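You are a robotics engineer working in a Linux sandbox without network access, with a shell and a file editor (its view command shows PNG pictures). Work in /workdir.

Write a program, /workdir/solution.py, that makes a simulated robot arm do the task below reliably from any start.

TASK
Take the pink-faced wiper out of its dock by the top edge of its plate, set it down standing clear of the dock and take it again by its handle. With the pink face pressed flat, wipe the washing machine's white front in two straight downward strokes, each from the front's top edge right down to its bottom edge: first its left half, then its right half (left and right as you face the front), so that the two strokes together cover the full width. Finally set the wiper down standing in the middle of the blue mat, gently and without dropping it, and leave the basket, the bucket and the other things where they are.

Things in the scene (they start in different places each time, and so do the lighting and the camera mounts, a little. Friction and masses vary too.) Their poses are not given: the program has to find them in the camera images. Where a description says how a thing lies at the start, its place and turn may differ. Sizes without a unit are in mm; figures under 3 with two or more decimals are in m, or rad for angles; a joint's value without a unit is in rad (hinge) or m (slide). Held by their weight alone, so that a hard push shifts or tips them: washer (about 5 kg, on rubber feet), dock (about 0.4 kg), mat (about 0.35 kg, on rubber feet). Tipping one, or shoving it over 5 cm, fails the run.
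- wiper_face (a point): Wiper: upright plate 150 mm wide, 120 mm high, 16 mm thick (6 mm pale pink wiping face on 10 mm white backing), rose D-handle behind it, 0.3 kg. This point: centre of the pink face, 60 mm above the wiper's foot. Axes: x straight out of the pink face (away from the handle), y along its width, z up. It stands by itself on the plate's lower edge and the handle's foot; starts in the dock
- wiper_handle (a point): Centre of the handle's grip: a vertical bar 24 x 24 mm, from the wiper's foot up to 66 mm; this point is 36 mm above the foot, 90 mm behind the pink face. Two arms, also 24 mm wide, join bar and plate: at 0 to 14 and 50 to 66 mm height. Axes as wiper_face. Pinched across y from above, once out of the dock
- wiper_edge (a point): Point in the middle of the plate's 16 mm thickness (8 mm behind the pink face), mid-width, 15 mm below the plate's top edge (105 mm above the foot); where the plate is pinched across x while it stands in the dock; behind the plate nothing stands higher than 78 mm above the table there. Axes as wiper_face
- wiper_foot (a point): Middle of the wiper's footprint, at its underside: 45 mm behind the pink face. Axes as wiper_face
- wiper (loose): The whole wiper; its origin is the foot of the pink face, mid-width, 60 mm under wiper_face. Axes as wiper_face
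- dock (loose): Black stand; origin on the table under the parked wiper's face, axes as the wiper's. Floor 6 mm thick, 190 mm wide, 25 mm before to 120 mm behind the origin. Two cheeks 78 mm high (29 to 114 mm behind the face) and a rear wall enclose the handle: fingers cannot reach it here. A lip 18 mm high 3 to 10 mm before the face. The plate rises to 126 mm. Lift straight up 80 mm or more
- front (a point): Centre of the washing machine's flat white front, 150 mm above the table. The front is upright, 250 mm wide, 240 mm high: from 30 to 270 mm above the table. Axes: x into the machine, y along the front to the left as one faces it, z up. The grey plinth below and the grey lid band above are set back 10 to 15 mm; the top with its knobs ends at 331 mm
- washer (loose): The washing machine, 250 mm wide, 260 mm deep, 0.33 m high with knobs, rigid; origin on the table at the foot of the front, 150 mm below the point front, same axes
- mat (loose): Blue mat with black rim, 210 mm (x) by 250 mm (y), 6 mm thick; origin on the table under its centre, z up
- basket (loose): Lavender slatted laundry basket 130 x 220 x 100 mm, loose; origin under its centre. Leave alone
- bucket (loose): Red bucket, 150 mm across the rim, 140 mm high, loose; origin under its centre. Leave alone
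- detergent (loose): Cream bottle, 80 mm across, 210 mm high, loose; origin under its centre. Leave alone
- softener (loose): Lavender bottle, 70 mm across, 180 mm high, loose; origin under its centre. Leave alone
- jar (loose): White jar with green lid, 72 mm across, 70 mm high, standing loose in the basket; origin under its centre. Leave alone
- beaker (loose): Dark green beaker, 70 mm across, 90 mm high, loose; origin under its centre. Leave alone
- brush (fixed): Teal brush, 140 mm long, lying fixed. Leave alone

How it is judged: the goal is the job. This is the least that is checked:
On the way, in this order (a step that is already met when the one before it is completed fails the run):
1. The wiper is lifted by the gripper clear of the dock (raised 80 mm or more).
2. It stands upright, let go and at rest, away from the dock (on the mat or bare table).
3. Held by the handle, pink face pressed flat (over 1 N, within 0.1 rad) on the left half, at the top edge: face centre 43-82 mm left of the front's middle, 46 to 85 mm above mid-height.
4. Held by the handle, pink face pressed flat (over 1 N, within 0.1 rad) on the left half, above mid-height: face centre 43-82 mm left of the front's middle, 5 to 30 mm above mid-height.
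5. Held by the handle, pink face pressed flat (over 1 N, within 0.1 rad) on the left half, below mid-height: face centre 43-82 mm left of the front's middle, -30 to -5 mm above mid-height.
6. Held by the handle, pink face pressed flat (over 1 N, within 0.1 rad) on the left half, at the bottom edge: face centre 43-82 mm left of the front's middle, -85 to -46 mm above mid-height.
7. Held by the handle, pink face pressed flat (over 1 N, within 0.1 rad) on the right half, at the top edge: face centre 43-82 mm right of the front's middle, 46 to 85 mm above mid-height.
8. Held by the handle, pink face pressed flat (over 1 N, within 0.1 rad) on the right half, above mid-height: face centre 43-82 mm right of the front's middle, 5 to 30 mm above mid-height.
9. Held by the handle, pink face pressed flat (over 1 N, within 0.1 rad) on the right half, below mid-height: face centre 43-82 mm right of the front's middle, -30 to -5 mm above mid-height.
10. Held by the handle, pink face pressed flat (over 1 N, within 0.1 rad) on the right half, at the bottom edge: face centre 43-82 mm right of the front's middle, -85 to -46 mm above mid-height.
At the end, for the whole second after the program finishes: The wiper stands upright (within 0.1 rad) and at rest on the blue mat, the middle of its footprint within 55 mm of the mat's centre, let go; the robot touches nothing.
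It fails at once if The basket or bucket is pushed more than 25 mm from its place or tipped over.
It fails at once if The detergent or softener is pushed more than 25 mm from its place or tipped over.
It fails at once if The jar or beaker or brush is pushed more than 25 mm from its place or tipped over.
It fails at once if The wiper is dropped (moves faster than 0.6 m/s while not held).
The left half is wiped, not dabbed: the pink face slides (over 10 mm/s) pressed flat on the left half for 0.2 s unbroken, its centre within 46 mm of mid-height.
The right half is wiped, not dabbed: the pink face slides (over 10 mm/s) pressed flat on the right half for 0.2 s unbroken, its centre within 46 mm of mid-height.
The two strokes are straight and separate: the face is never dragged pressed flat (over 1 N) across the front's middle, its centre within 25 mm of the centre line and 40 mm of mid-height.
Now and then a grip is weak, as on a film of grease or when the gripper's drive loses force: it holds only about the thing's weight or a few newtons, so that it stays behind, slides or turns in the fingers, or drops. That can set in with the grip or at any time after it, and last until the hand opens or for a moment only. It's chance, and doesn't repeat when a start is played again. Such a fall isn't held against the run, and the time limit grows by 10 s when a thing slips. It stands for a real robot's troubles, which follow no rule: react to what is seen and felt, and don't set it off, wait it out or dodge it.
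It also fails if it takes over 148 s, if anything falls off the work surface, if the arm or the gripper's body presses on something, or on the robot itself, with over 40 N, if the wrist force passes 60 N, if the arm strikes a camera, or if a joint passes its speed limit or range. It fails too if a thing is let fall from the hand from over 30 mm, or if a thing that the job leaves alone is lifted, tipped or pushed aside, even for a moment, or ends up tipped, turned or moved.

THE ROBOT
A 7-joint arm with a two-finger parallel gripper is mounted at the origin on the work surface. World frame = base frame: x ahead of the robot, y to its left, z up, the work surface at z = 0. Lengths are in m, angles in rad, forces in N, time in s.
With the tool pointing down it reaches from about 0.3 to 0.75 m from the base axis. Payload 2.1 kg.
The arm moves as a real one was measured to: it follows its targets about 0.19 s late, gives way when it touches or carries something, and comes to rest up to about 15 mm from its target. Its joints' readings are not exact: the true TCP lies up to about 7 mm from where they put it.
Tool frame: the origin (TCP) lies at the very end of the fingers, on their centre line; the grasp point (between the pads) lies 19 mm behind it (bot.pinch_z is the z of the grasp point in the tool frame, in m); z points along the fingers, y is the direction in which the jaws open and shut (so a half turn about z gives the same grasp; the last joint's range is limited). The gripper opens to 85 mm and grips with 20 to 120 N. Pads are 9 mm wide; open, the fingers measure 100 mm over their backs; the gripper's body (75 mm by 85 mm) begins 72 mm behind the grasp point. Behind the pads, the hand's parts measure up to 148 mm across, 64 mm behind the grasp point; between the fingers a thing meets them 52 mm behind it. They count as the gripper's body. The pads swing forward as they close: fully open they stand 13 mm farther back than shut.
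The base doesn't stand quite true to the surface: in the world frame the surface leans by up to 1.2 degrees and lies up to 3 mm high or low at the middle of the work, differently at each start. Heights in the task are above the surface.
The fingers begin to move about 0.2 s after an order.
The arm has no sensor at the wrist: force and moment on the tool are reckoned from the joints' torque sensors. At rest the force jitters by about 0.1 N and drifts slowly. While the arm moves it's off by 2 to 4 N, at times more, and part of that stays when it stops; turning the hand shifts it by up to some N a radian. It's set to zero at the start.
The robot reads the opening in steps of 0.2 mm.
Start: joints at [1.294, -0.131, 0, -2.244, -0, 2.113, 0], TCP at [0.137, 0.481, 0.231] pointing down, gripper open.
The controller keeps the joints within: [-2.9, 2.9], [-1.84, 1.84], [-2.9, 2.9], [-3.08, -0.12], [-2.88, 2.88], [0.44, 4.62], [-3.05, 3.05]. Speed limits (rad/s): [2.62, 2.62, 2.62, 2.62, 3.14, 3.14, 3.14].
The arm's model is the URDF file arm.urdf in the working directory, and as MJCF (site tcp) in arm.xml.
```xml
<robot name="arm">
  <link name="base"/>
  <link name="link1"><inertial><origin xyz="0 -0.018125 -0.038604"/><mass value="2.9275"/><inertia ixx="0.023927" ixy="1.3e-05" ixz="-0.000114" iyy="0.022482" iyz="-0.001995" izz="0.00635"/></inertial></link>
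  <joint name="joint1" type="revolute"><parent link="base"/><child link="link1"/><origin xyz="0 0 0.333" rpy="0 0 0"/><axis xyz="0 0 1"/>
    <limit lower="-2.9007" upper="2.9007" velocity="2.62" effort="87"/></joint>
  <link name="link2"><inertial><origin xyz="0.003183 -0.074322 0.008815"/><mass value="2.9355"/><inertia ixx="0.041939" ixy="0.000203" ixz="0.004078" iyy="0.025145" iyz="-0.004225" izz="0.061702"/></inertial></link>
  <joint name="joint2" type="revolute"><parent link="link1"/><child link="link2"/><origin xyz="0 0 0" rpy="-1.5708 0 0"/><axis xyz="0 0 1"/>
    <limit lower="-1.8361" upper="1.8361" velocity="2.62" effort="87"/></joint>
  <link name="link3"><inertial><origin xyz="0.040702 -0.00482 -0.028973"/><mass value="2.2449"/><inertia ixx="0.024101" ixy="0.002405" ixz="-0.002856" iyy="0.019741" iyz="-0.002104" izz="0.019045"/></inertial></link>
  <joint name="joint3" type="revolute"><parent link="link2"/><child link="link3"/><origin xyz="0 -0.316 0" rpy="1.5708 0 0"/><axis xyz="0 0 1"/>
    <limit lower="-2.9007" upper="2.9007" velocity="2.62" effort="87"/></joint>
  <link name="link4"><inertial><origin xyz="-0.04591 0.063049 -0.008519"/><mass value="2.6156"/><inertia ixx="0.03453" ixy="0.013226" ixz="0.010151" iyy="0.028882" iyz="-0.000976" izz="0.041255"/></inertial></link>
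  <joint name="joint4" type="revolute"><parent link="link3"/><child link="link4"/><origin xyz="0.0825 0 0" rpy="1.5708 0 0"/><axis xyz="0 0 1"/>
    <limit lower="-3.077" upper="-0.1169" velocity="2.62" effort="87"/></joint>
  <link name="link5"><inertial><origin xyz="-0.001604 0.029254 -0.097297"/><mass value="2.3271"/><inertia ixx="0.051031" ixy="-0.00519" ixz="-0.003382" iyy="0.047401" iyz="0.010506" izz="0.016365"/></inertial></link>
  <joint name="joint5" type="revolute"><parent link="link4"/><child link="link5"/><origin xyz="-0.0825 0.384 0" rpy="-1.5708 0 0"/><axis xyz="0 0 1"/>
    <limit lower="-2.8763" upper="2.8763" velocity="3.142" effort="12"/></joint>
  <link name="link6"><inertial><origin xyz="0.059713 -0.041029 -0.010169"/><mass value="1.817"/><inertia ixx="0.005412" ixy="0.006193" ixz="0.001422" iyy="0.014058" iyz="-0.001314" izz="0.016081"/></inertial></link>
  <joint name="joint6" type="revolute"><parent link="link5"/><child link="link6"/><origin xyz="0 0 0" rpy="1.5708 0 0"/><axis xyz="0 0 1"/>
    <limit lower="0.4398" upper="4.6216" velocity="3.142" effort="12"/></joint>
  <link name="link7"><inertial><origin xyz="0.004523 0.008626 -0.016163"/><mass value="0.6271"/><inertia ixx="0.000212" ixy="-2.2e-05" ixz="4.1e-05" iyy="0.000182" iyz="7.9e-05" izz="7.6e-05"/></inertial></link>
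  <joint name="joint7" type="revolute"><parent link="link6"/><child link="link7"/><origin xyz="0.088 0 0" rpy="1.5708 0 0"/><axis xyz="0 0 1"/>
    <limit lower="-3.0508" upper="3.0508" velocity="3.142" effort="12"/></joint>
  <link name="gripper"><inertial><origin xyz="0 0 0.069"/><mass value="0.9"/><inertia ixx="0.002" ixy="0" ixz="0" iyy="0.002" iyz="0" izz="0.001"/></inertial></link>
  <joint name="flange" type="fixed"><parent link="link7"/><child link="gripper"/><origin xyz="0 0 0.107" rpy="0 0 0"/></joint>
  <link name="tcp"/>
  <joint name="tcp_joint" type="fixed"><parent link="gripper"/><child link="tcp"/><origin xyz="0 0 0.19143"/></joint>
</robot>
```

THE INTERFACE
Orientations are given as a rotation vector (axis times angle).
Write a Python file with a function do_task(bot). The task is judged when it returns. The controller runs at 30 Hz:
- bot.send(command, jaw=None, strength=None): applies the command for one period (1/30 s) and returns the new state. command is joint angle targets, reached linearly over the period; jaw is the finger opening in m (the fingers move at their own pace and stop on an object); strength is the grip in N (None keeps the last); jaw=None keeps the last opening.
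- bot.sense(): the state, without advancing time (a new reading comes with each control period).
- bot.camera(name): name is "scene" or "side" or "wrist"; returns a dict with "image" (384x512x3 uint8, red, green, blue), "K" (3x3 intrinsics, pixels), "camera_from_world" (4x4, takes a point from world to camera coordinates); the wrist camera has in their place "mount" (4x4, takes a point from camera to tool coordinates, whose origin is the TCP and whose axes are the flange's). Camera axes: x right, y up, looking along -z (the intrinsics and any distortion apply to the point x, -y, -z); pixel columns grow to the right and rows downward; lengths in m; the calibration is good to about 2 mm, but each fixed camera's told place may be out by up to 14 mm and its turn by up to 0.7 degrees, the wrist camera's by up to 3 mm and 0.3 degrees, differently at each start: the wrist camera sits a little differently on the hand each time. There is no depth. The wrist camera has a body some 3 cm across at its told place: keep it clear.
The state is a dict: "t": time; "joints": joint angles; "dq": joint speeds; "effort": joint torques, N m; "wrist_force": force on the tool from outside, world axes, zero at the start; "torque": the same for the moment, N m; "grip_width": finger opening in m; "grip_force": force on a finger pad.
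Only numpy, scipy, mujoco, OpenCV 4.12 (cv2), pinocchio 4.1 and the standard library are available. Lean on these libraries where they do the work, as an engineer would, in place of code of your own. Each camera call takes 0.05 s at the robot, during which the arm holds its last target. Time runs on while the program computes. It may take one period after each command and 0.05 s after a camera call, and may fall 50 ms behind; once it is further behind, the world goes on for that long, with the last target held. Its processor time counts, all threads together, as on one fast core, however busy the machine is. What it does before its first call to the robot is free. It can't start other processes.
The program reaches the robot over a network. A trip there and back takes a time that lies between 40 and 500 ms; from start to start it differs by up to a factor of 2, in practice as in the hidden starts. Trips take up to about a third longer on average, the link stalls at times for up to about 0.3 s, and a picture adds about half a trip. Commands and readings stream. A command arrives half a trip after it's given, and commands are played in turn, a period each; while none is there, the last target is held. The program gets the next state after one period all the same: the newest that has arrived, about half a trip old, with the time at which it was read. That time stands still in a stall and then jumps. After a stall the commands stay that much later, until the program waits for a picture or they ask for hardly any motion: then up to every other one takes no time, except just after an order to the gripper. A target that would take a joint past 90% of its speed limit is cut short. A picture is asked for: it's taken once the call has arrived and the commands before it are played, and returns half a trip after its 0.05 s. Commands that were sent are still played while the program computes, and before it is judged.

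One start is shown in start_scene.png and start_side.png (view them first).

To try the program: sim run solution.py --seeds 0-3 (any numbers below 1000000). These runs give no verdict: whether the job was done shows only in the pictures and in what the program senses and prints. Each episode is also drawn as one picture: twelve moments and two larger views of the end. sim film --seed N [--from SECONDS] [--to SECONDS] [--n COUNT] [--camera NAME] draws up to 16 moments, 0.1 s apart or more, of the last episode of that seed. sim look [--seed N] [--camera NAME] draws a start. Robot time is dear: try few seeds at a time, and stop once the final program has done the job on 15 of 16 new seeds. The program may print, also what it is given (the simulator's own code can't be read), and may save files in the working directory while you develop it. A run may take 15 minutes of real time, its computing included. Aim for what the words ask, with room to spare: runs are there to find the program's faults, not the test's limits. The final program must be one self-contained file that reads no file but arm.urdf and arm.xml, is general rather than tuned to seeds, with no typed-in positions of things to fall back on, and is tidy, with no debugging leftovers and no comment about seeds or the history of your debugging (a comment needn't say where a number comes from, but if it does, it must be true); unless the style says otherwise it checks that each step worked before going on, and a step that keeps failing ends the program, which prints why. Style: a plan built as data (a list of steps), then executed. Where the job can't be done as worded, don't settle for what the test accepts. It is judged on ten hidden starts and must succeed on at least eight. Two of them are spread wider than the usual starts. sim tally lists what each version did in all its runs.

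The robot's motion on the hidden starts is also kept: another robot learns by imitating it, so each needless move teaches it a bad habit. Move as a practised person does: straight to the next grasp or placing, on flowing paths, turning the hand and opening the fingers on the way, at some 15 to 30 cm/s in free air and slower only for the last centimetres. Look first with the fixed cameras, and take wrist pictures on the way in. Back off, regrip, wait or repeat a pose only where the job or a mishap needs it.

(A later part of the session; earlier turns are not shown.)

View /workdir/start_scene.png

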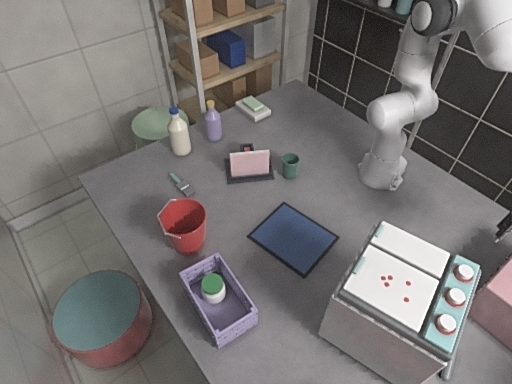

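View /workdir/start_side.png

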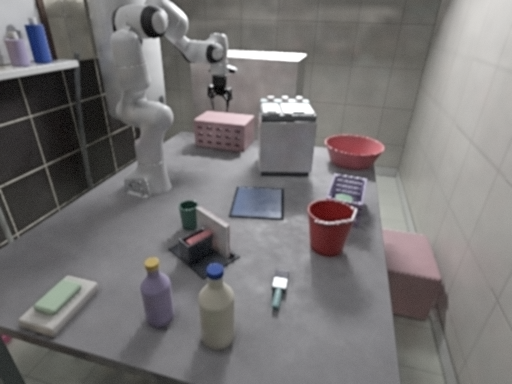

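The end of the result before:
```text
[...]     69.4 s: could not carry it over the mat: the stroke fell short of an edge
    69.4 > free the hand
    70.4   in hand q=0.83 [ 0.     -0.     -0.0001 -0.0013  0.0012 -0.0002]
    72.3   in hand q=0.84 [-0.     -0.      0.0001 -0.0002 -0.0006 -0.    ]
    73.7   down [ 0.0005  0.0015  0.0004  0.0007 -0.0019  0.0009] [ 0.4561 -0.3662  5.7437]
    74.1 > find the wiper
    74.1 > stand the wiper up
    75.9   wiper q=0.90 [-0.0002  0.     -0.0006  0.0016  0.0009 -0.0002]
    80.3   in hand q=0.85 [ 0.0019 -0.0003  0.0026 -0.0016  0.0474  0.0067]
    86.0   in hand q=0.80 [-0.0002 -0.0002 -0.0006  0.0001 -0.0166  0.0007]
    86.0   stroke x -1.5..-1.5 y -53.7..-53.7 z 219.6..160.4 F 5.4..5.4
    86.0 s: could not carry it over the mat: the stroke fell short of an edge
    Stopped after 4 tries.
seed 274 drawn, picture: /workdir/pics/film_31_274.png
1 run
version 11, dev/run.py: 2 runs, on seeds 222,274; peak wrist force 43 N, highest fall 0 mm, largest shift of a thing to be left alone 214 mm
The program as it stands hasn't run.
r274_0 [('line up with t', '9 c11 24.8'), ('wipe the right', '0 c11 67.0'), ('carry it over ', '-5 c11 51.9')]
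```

```bash
cd /workdir && sim film --seed 222 --from 26.5 --to 30.5 --n 12 --camera wrist; sim film --seed 274 --from 26.5 --to 31 --n 12 --camera wrist; python3 dev/show.py r222_0 25 32
```

```text
picture: /workdir/pics/part_5_222.png
picture: /workdir/pics/part_6_274.png
```

View /workdir/pics/part_5_222.png

View /workdir/pics/part_6_274.png

View /workdir/pics/z.png

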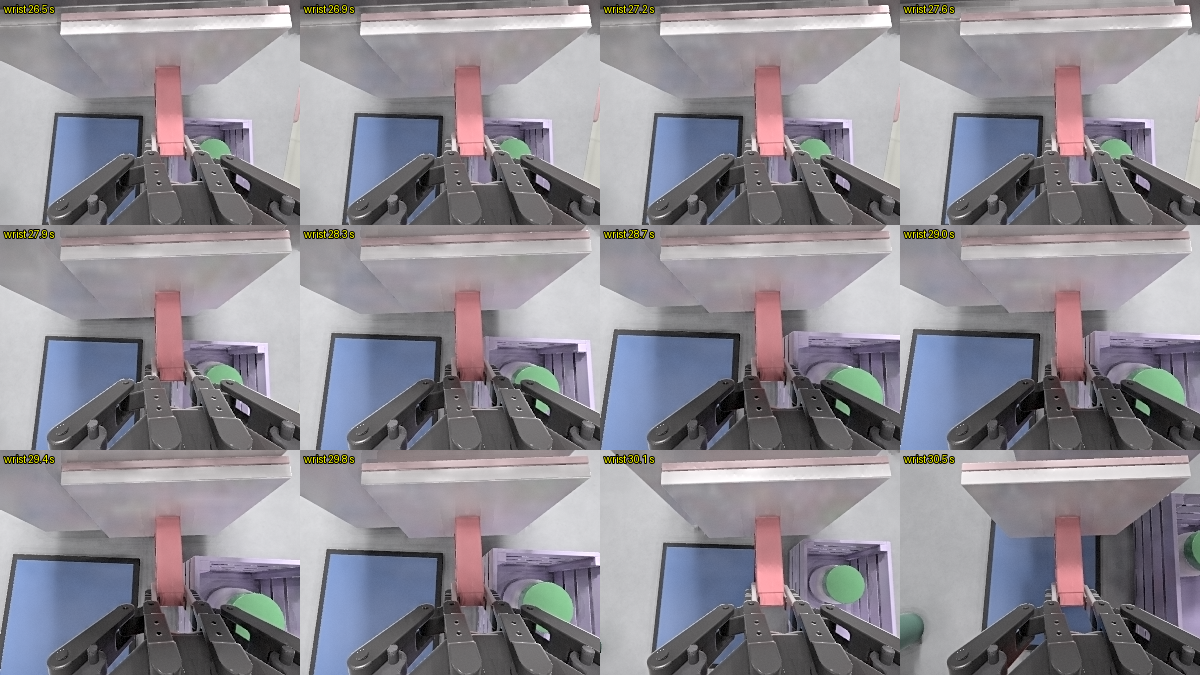

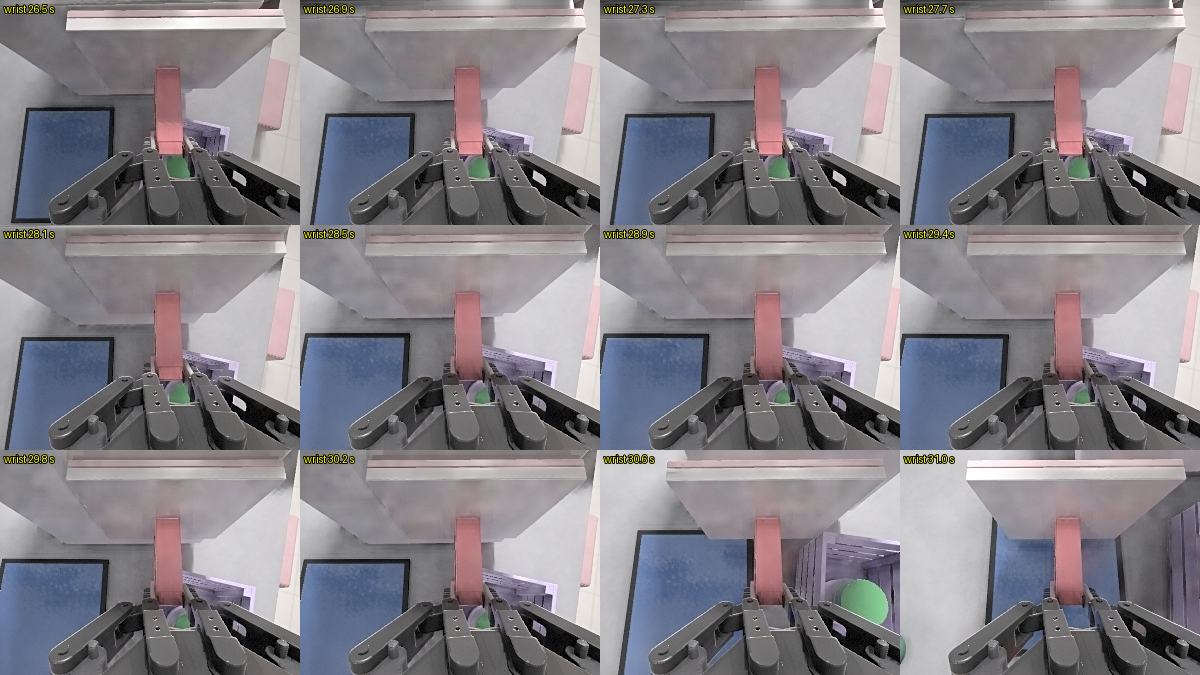

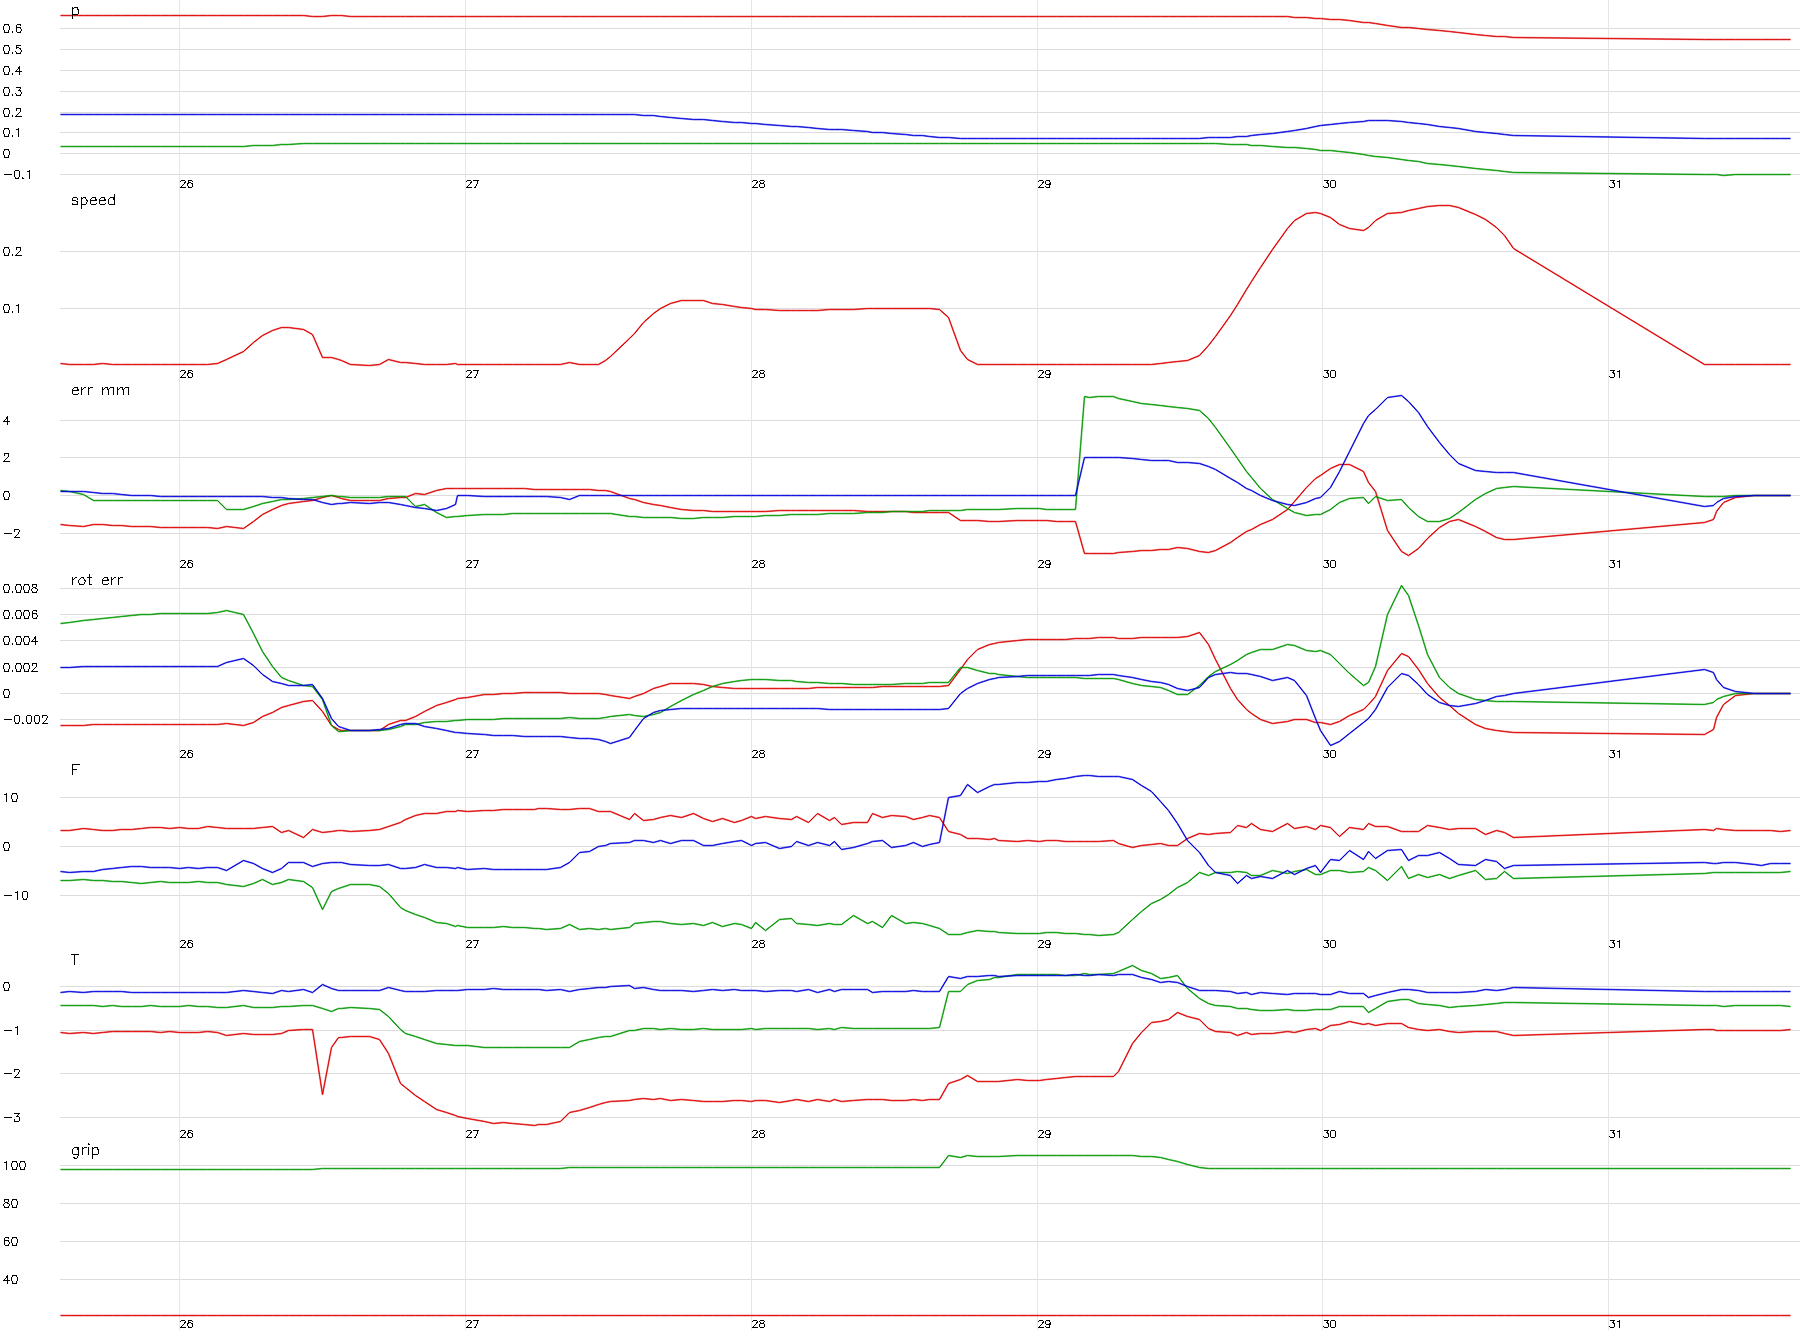

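```bash
cd /workdir && cat > dev/t19.py <<'E'
from lib import *
ims=[]; ih=inverse(HANDLE_GRIP.tool)
for n in ('r222_0','r274_0','r9_1','f4_1'):
    L=load(n); w=World({p[0]:view(p) for p in L['pics'][:2]}); notes={i:(a,r) for a,i,r in L['notes']}
    def rep(tag):
        B=inverse(w[WASHER])@w[BASKET]; room=Room(w); W=w[WASHER]@pose([0,-.0535,.085]-FACE)
        print(n,tag,B[:3,3],'%.3f'%heading(B),'wiper %.0f'%(1e3*room.gaps([wiper_spheres(W)])[0][3]),'hand',['%.0f'%(1e3*room.gaps([placed_spheres(W@handle_grip(.38,h).tool,SHUT_HAND)])[0][3]) for h in (.045,.06)])
    rep('survey')
    for i in range(2,7):
        if n=='f4_1' and i<6: continue
        v=view(L['pics'][i]); hand={hand_outline(L['pics'][i][2]['grip_width']):v.tool}; a,r=notes[i]; T=v.tool@r[1] if a=='wiper_in_hand' else r[1]
        w.look(v,hand if i==2 else {**hand,WIPER:T},i==2)
        if i>=4:
            rep(i); o={**w.bodies(),**hand,WIPER:T}; B=edge_vote(v,v.pose,{BASKET:np.eye(4)},w[BASKET],twists((.012,.004),(.012,.004),0,0,0,(.04,.04)),o); q,B2=rigid_fit(v,v.pose,{BASKET:np.eye(4)},B,[.005,.005,.001,.002,.002,.02],(3,2),o)
            print('      wrist fit q %.2f'%q,difference(inverse(w[WASHER])@B2,inverse(w[WASHER])@w[BASKET]))
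            if n!='f4_1': ims.append(draw(v,seen_from(v.pose,{**hand,WIPER:T,BASKET:w[BASKET]}),2,(150,60,512,330),28))
grid(ims,3)
E
python3 dev/t19.py
```

View /workdir/pics/z.png

```text
r222_0 survey [-0.1662 -0.1387  0.0029] -1.650 wiper 13 hand ['-10', '-4']
r222_0 4 [-0.1677 -0.1391  0.0049] -1.649 wiper 13 hand ['-10', '-4']
      wrist fit q 0.05 [-0.0006 -0.0078  0.     -0.     -0.     -0.009 ]
r222_0 5 [-0.1676 -0.1388  0.0046] -1.649 wiper 13 hand ['-10', '-4']
      wrist fit q 0.18 [-0.0028  0.0046 -0.     -0.     -0.      0.0176]
r222_0 6 [-0.1678 -0.1385  0.0044] -1.649 wiper 13 hand ['-10', '-4']
      wrist fit q 0.12 [-0.003   0.005  -0.      0.      0.      0.0108]
r274_0 survey [-0.1806 -0.0823 -0.0012] -1.821 wiper -28 hand ['-30', '-30']
r274_0 4 [-0.18   -0.0806 -0.0024] -1.822 wiper -30 hand ['-30', '-30']
      wrist fit q 0.15 [ 0.0075 -0.0031  0.      0.0002  0.0002 -0.0169]
r274_0 5 [-0.18   -0.0807 -0.0023] -1.822 wiper -30 hand ['-30', '-30']
      wrist fit q 0.22 [ 0.0038 -0.0018 -0.     -0.0001 -0.0003  0.0208]
r274_0 6 [-0.1803 -0.0804 -0.0022] -1.824 wiper -30 hand ['-30', '-30']
      wrist fit q 0.07 [ 0.0013  0.0013  0.0001 -0.0001 -0.0001  0.0106]
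r9_1 survey [-0.1853 -0.1541 -0.0027] -1.804 wiper 39 hand ['16', '22']
r9_1 4 [-0.1867 -0.1534 -0.0015] -1.805 wiper 39 hand ['15', '22']
      wrist fit q 0.10 [ 0.0033 -0.0072  0.0001  0.      0.0001  0.0054]
r9_1 5 [-0.1867 -0.1536 -0.0014] -1.805 wiper 39 hand ['15', '22']
      wrist fit q 0.18 [ 0.0012 -0.0042  0.0001 -0.      0.0001  0.0027]
r9_1 6 [-0.1868 -0.1535 -0.0015] -1.805 wiper 39 hand ['15', '22']
      wrist fit q 0.15 [-0.0029 -0.0038  0.0001 -0.      0.0002  0.0131]
f4_1 survey [-0.0133 -0.2279  0.0038] -1.525 wiper 33 hand ['66', '74']
f4_1 6 [-0.0135 -0.2276  0.0032] -1.525 wiper 33 hand ['66', '74']
      wrist fit q 0.13 [ 0.0006 -0.0006 -0.      0.     -0.0001 -0.0104]
```

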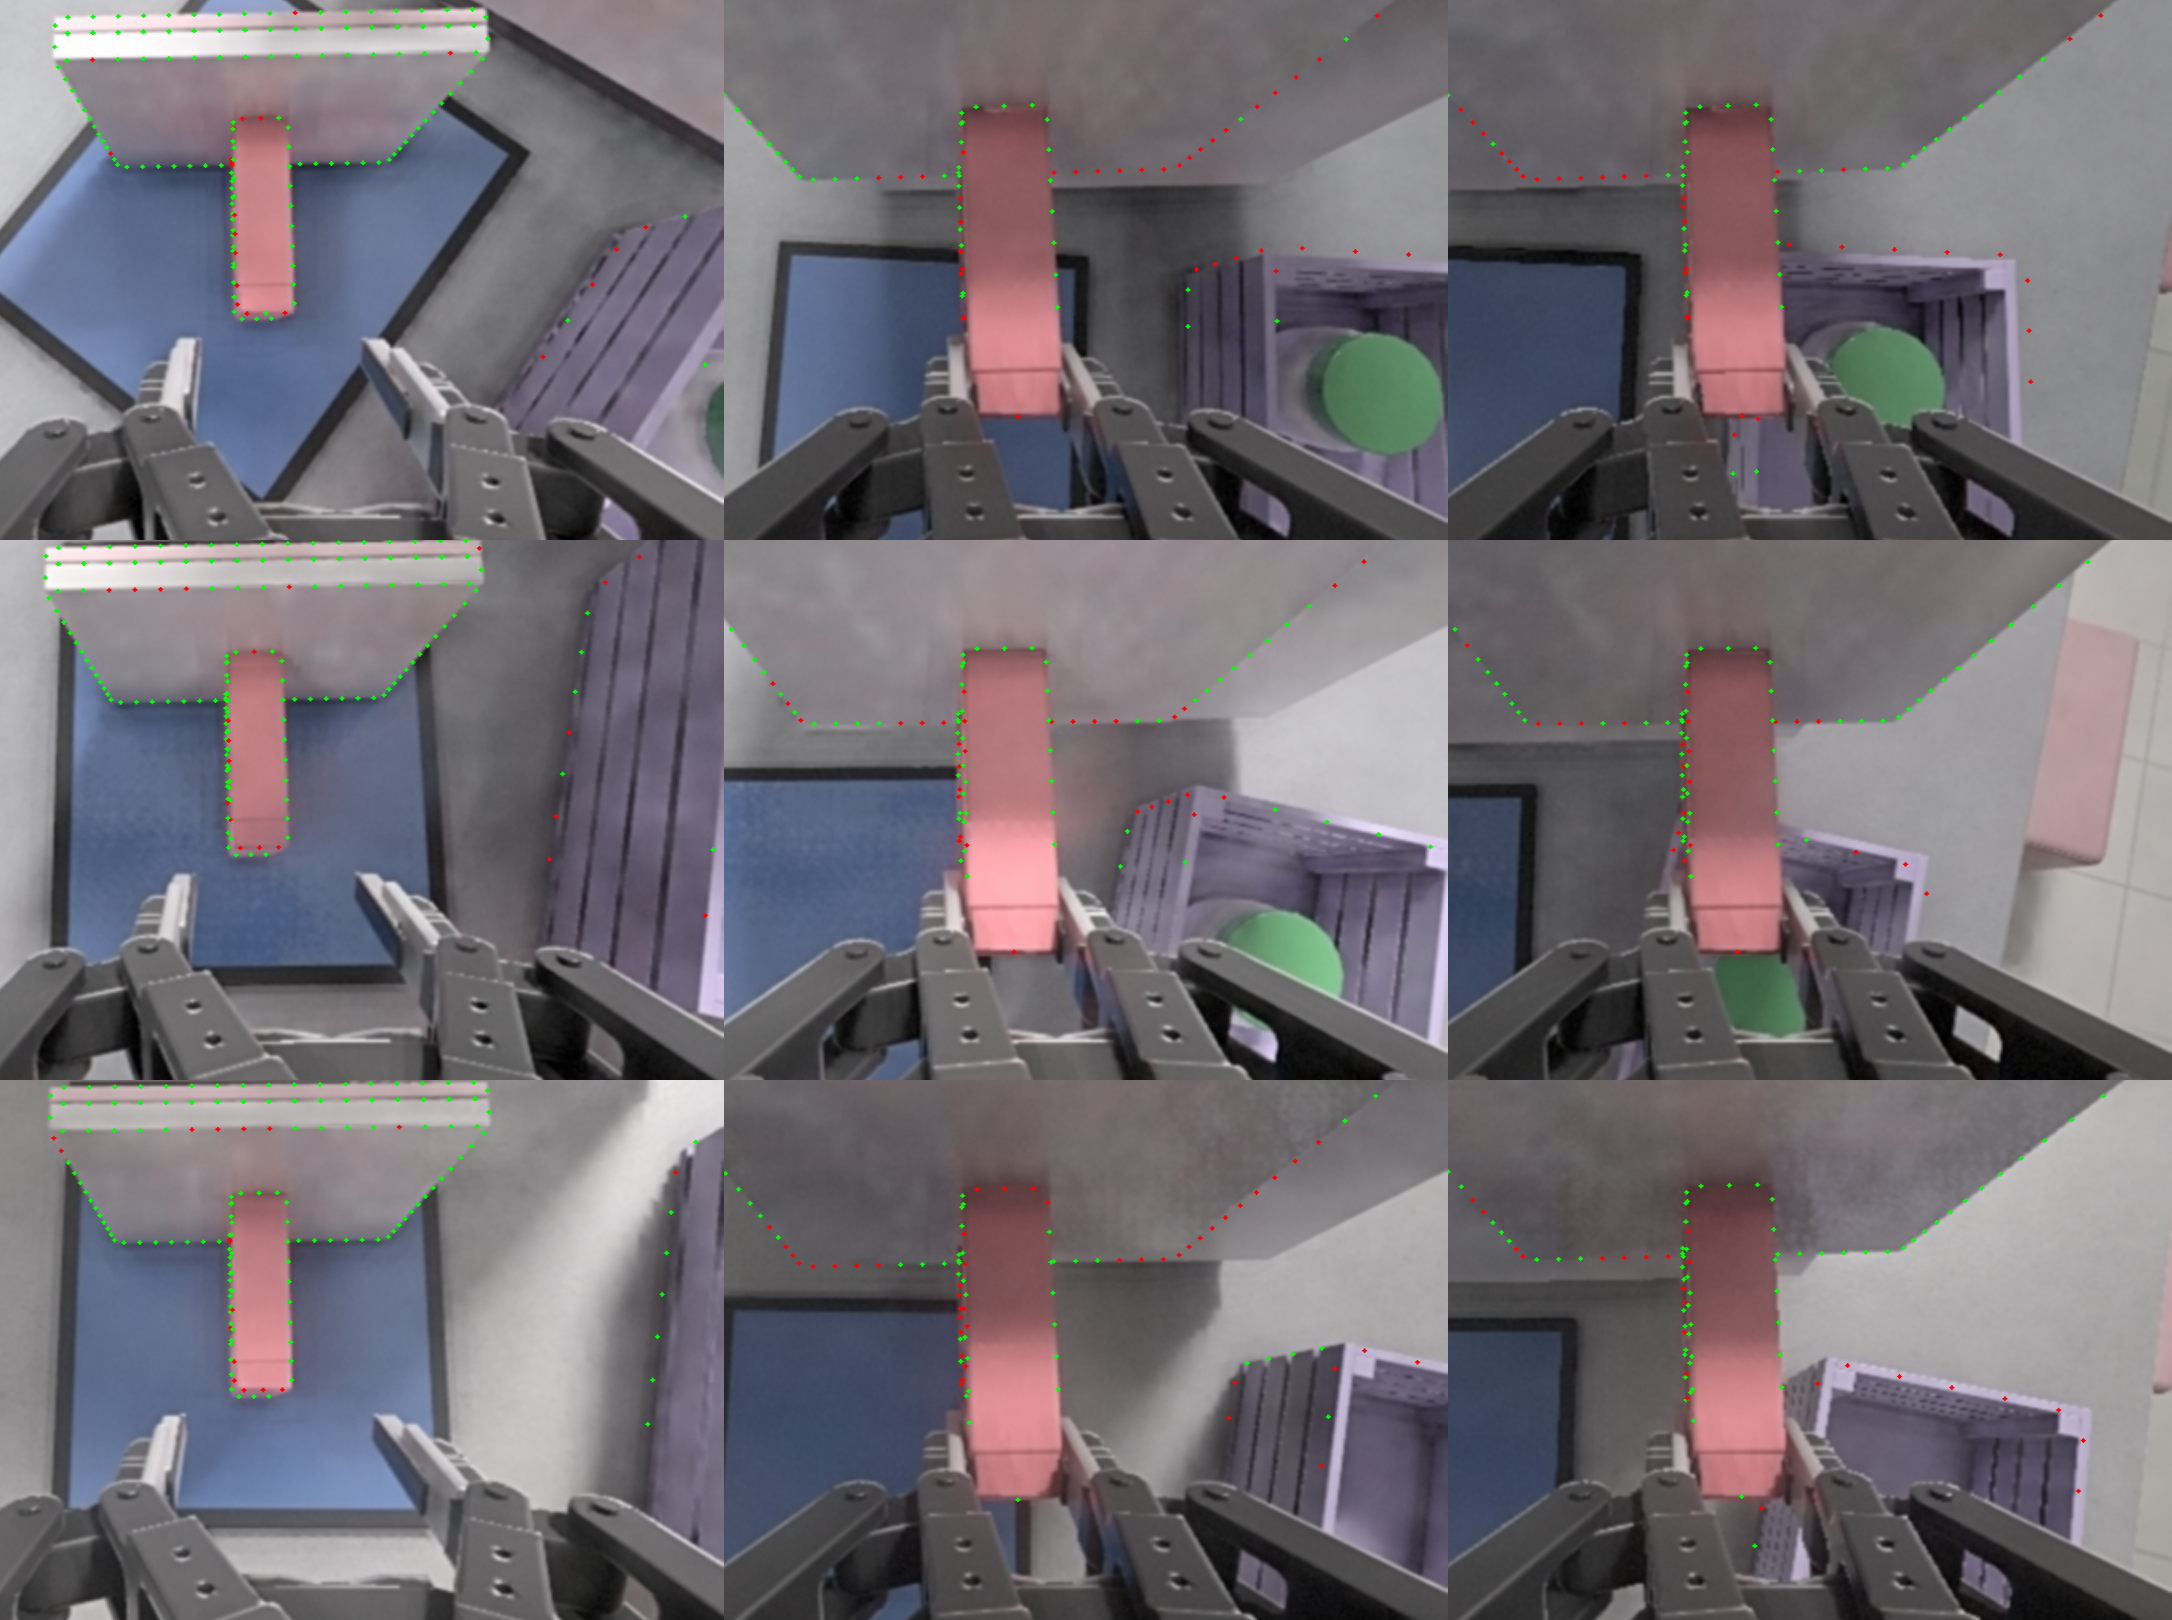

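```bash
cd /workdir && python3 dev/show.py r274_0 15.5 21; cp pics/z.png pics/za.png; python3 dev/show.py r274_0 75.5 81; python3 - <<'E'
import cv2,numpy as np
a,b=cv2.imread('pics/za.png'),cv2.imread('pics/z.png'); cv2.imwrite('pics/z.png',cv2.resize(np.hstack([a,b]),None,fx=.56,fy=.8,interpolation=cv2.INTER_AREA))
import sys; sys.path.insert(0,'dev'); from lib import *
L=load('r274_0'); ims=[]
for a,i,r in L['notes']:
    if a=='wiper_in_hand' and i in (5,6,7,11,12):
        v=view(L['pics'][i]); ims.append(draw(v,seen_from(v.pose,{hand_outline(.022):v.tool,HELD_WIPER:v.tool@r[1]}),2,(0,0,512,290),24)); print(i,L['pics'][i][2]['t'],difference(r[1]@HANDLE_GRIP.tool@pose(-PINCH*Z),pose(-PINCH*Z)),L['pics'][i][2]['grip_width'])
grid(ims[:4],2,'pics/z2.png')
E
```

View /workdir/pics/z.png

View /workdir/pics/z2.png

```text
5 19.8917 [ 0.0013 -0.0004  0.0027 -0.0034  0.0473  0.0048] 0.021631
6 25.9083 [ 0.0013 -0.0003  0.0027 -0.0027  0.0473  0.0052] 0.021631
7 31.6167 [ 0.0013 -0.0004  0.0024 -0.0047  0.0503  0.0061] 0.021631
11 47.2083 [ 0.0021 -0.0003  0.0014 -0.0011  0.0013 -0.0036] 0.021631
12 52.9417 [ 0.0022 -0.0003  0.0011 -0.0029  0.0035 -0.0028] 0.021631
```

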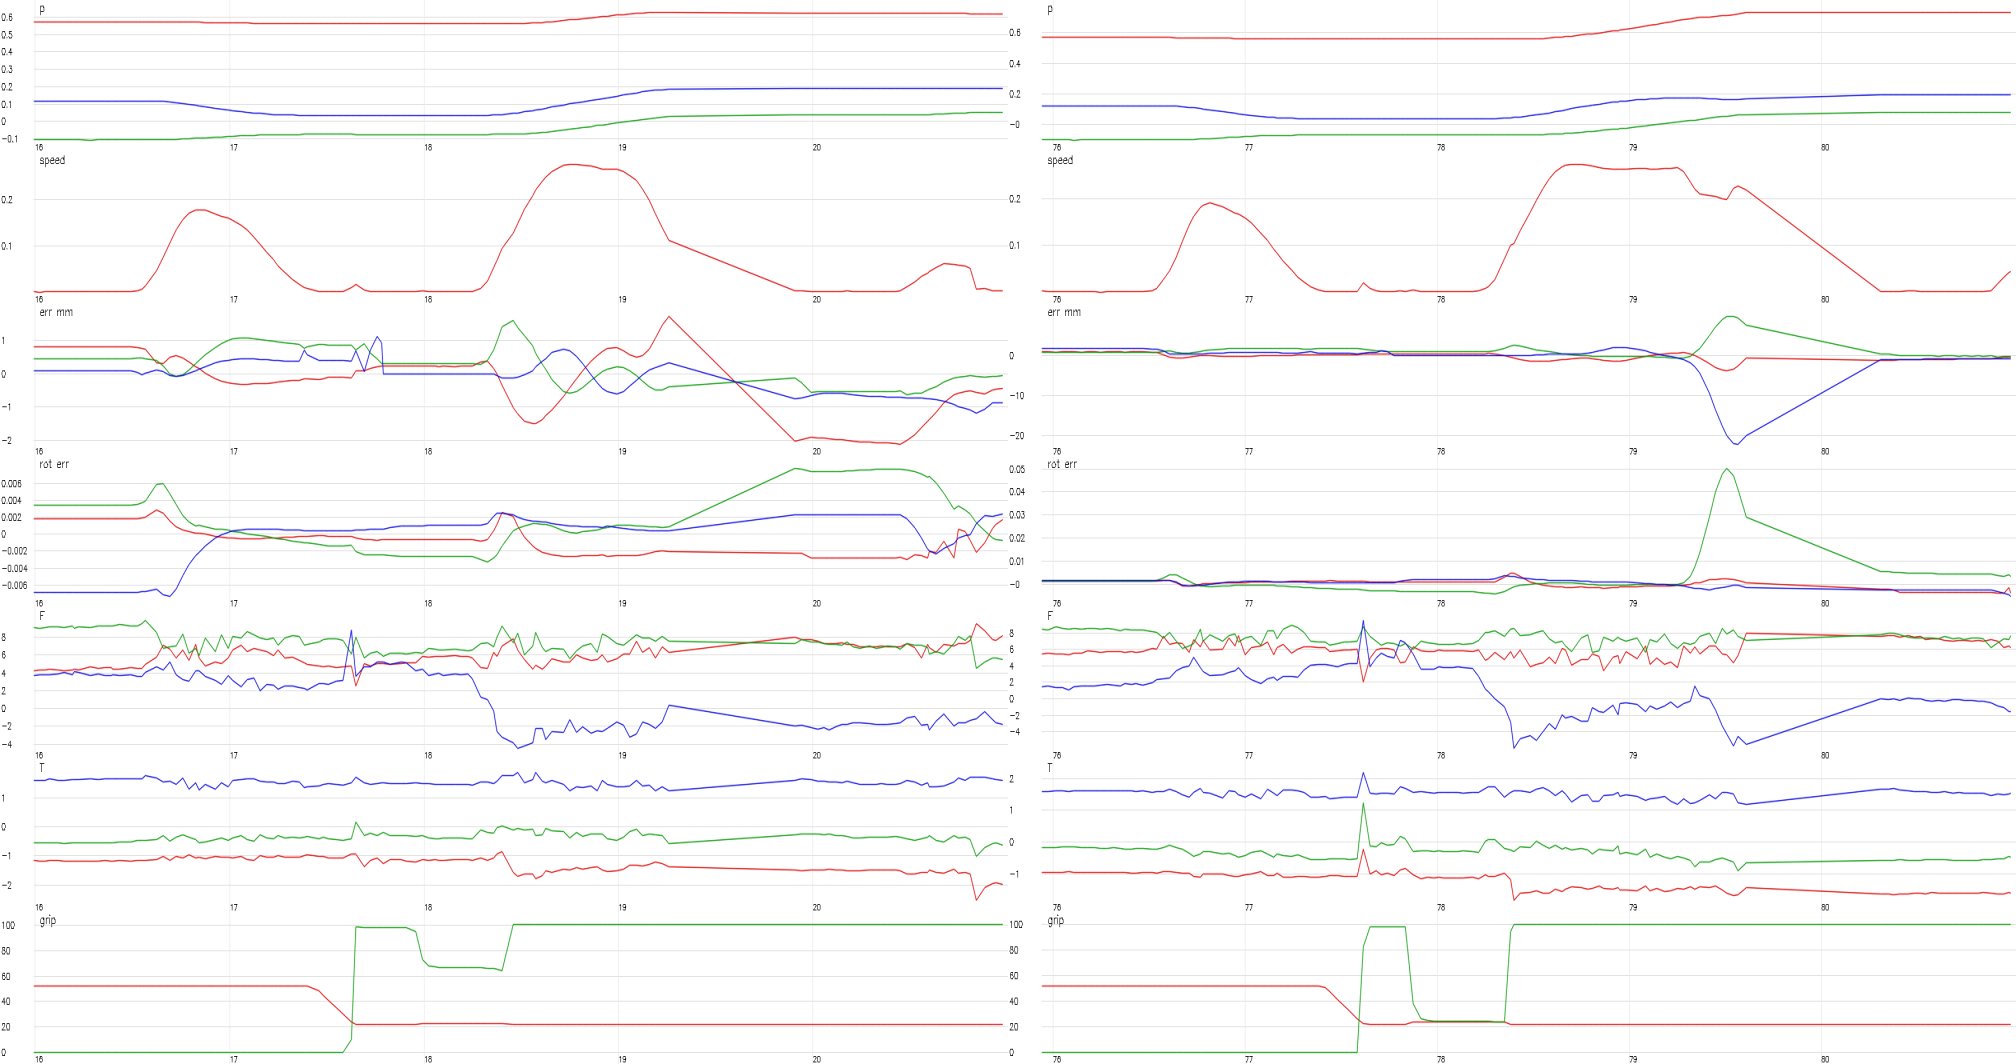

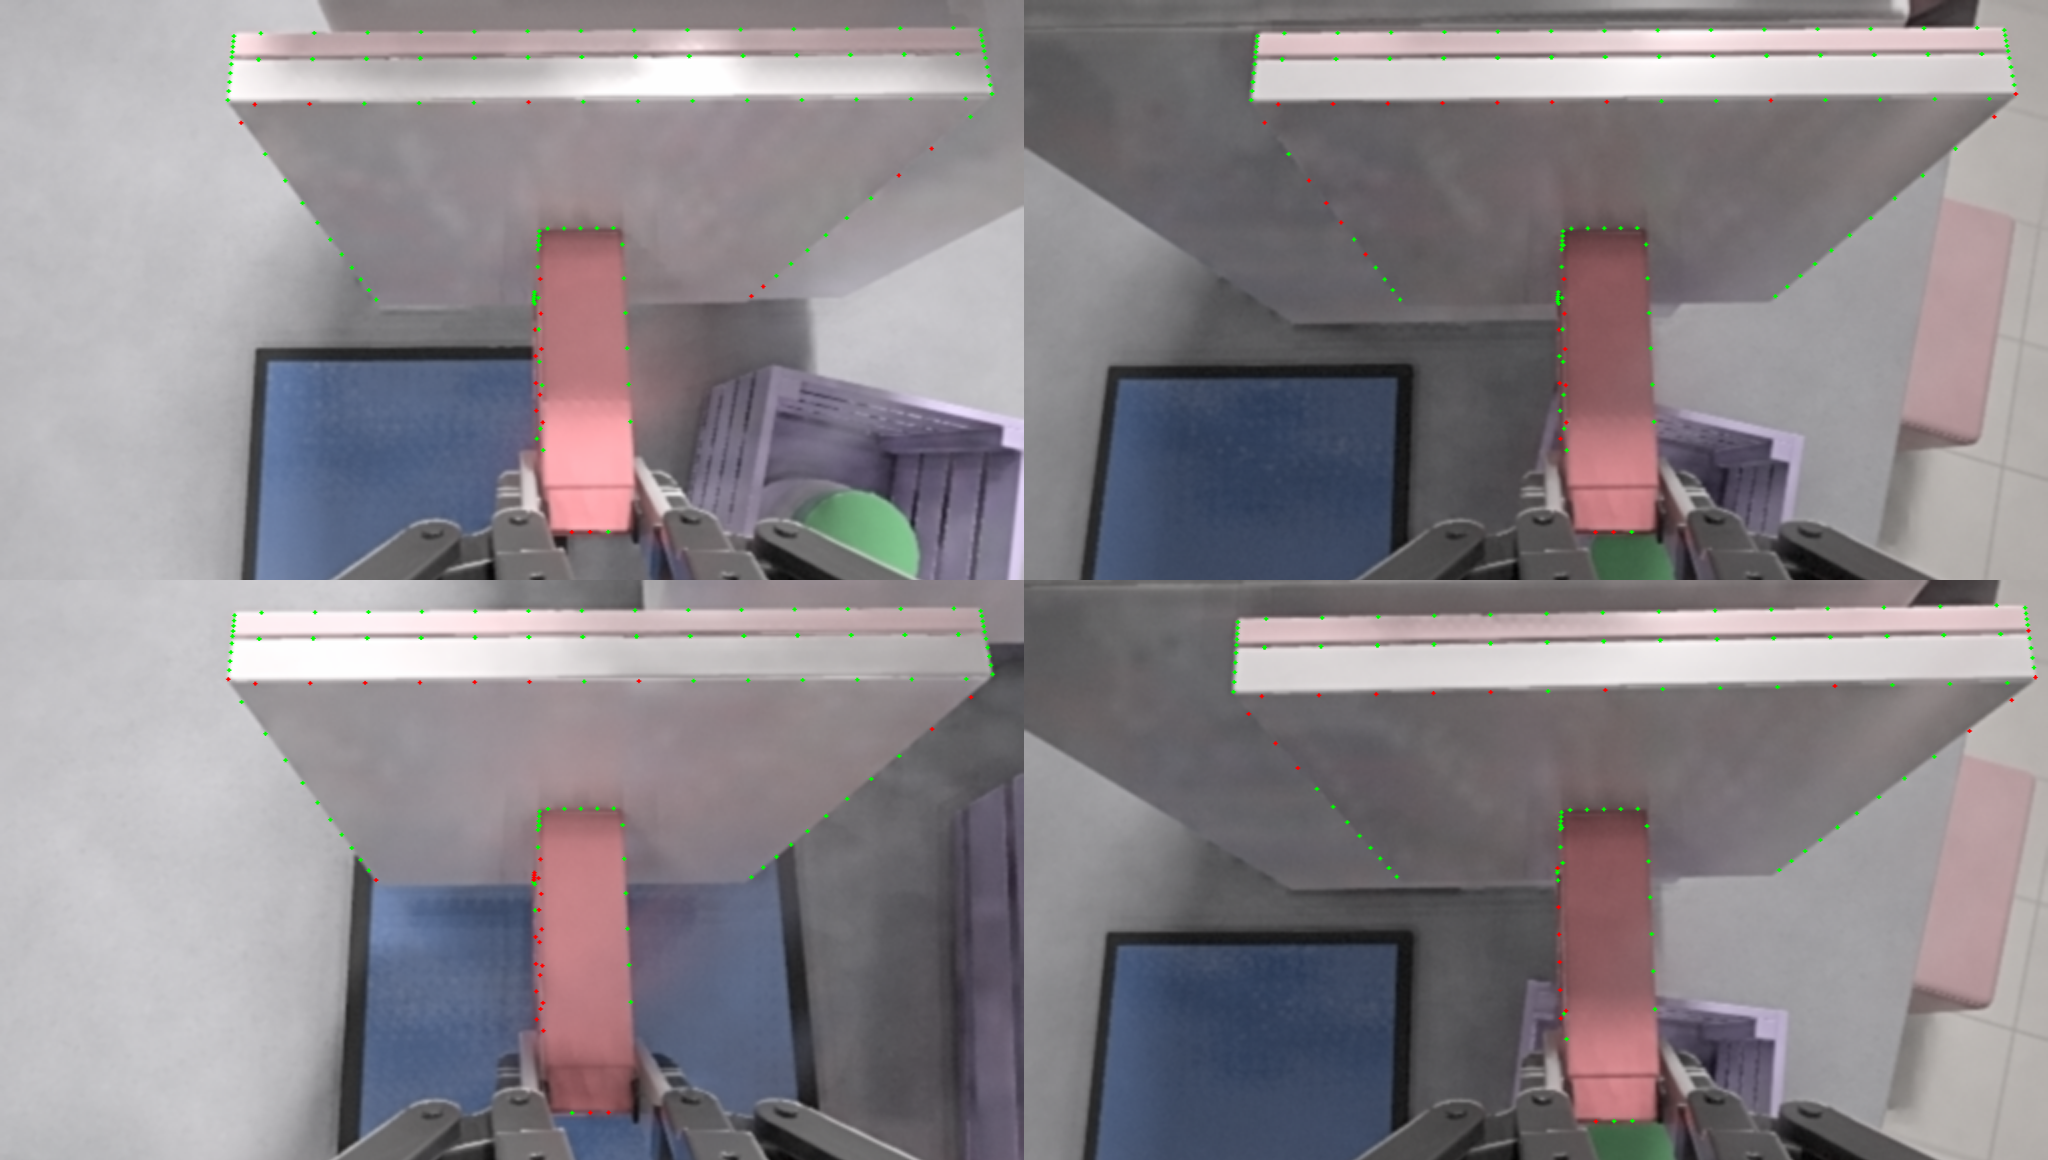

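```bash
cd /workdir && python3 - <<'E'
import sys; sys.path.insert(0,'dev'); from lib import *
L=load('r274_0'); tk=L['ticks']
for i,k in enumerate(tk):
    t=k['s']['t']
    if 78.6<t<79.7 and i%2==0: print(i,'%.2f'%t,'goal',k['goal'][:3,3].round(3),'tool',KIN.forward(k['s']['joints'])[:3,3].round(3),'q',k['q'].round(2),np.round(k['s']['joints'],2))
E
python3 - <<'E'
import sys; sys.path.insert(0,'/workdir/dev'); import os; os.chdir('/workdir'); from lib import *
import glob
for f in sorted(glob.glob('data/[rf]*_*.pkl')):
    L=pickle.load(open(f,'rb')); g=np.array([(k['s']['t'],k['s']['grip_force'],k['s']['grip_width'],k['jaw']) for k in L['ticks']])
    held=np.convolve((g[:,1]>5)&(g[:,3]==0),np.ones(4),'full')[:len(g)]==4; weak=held&(g[:,1]<88)
    n=np.sum(np.diff(held.astype(int))==1)
    print(f,n,'grips',[(round(g[i,0],1),g[weak,1].min().round()) for i in np.flatnonzero(np.diff(weak.astype(int))==1)])
E
```

```text
1770 78.65 goal [ 0.656 -0.003  0.167] tool [ 0.572 -0.062  0.09 ] q [-0.15  0.52 -0.   -1.52  0.35  1.87  0.96] [-0.25  0.41  0.01 -1.9   0.35  2.09  0.78]
1772 78.70 goal [0.67  0.007 0.171] tool [ 0.578 -0.058  0.101] q [-0.13  0.56 -0.   -1.45  0.34  1.84  0.99] [-0.25  0.41  0.01 -1.87  0.35  2.06  0.8 ]
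1774 78.78 goal [0.684 0.017 0.174] tool [ 0.59  -0.05   0.119] q [-0.12  0.61  0.   -1.37  0.34  1.82  1.02] [-0.23  0.41  0.01 -1.82  0.34  2.02  0.83]
1776 78.84 goal [0.698 0.028 0.177] tool [ 0.599 -0.044  0.131] q [-0.1   0.66  0.   -1.28  0.34  1.78  1.04] [-0.22  0.41  0.01 -1.79  0.34  2.    0.85]
1778 78.92 goal [0.712 0.038 0.179] tool [ 0.611 -0.035  0.144] q [-0.09  0.71  0.   -1.18  0.34  1.75  1.07] [-0.21  0.43  0.01 -1.73  0.34  1.96  0.88]
1780 78.95 goal [0.724 0.048 0.182] tool [ 0.617 -0.03   0.149] q [-0.07  0.77  0.   -1.09  0.34  1.71  1.1 ] [-0.2   0.44  0.01 -1.71  0.34  1.95  0.89]
1782 79.04 goal [0.732 0.056 0.184] tool [ 0.635 -0.018  0.159] q [-0.06  0.81  0.   -1.01  0.34  1.68  1.12] [-0.18  0.47  0.01 -1.62  0.34  1.91  0.92]
1784 79.11 goal [0.737 0.063 0.187] tool [ 0.649 -0.008  0.165] q [-0.05  0.84  0.   -0.95  0.34  1.66  1.14] [-0.16  0.5   0.01 -1.56  0.34  1.88  0.95]
1786 79.18 goal [0.739 0.069 0.189] tool [0.665 0.003 0.17 ] q [-0.05  0.85  0.   -0.93  0.34  1.65  1.15] [-0.14  0.55  0.01 -1.48  0.34  1.85  0.98]
1788 79.25 goal [0.739 0.072 0.191] tool [0.679 0.013 0.173] q [-0.04  0.85  0.   -0.93  0.34  1.65  1.15] [-0.13  0.59  0.01 -1.4   0.34  1.83  1.01]
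1790 79.32 goal [0.738 0.074 0.192] tool [0.692 0.023 0.174] q [-0.04  0.84  0.   -0.94  0.34  1.65  1.16] [-0.11  0.64  0.01 -1.31  0.34  1.8   1.04]
1792 79.37 goal [0.738 0.075 0.192] tool [0.7   0.031 0.173] q [-0.04  0.84  0.   -0.94  0.34  1.66  1.16] [-0.1   0.68  0.01 -1.25  0.34  1.77  1.06]
1794 79.45 goal [0.738 0.075 0.192] tool [0.708 0.044 0.166] q [-0.04  0.84  0.   -0.94  0.34  1.66  1.16] [-0.08  0.75  0.01 -1.15  0.33  1.72  1.09]
1796 79.51 goal [0.738 0.075 0.192] tool [0.714 0.053 0.16 ] q [-0.04  0.84  0.   -0.94  0.34  1.66  1.16] [-0.07  0.8   0.01 -1.08  0.33  1.69  1.12]
1798 79.57 goal [0.738 0.075 0.192] tool [0.725 0.059 0.16 ] q [-0.04  0.84  0.   -0.94  0.34  1.66  1.16] [-0.06  0.84  0.01 -1.01  0.33  1.68  1.13]
data/f2_0.pkl 6 grips [(np.float64(30.5), np.float64(68.0))]
data/f4_0.pkl 1 grips []
data/f4_1.pkl 7 grips []
data/r0_0.pkl 2 grips []
data/r1_0.pkl 2 grips []
data/r222_0.pkl 3 grips []
data/r274_0.pkl 5 grips [(np.float64(18.0), np.float64(23.0)), (np.float64(77.8), np.float64(23.0))]
data/r2_0.pkl 2 grips []
data/r3_0.pkl 2 grips []
data/r4_0.pkl 2 grips []
data/r5_0.pkl 2 grips []
data/r6_0.pkl 2 grips []
data/r9_0.pkl 2 grips []
data/r9_1.pkl 2 grips [(np.float64(10.6), np.float64(66.0))]
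```

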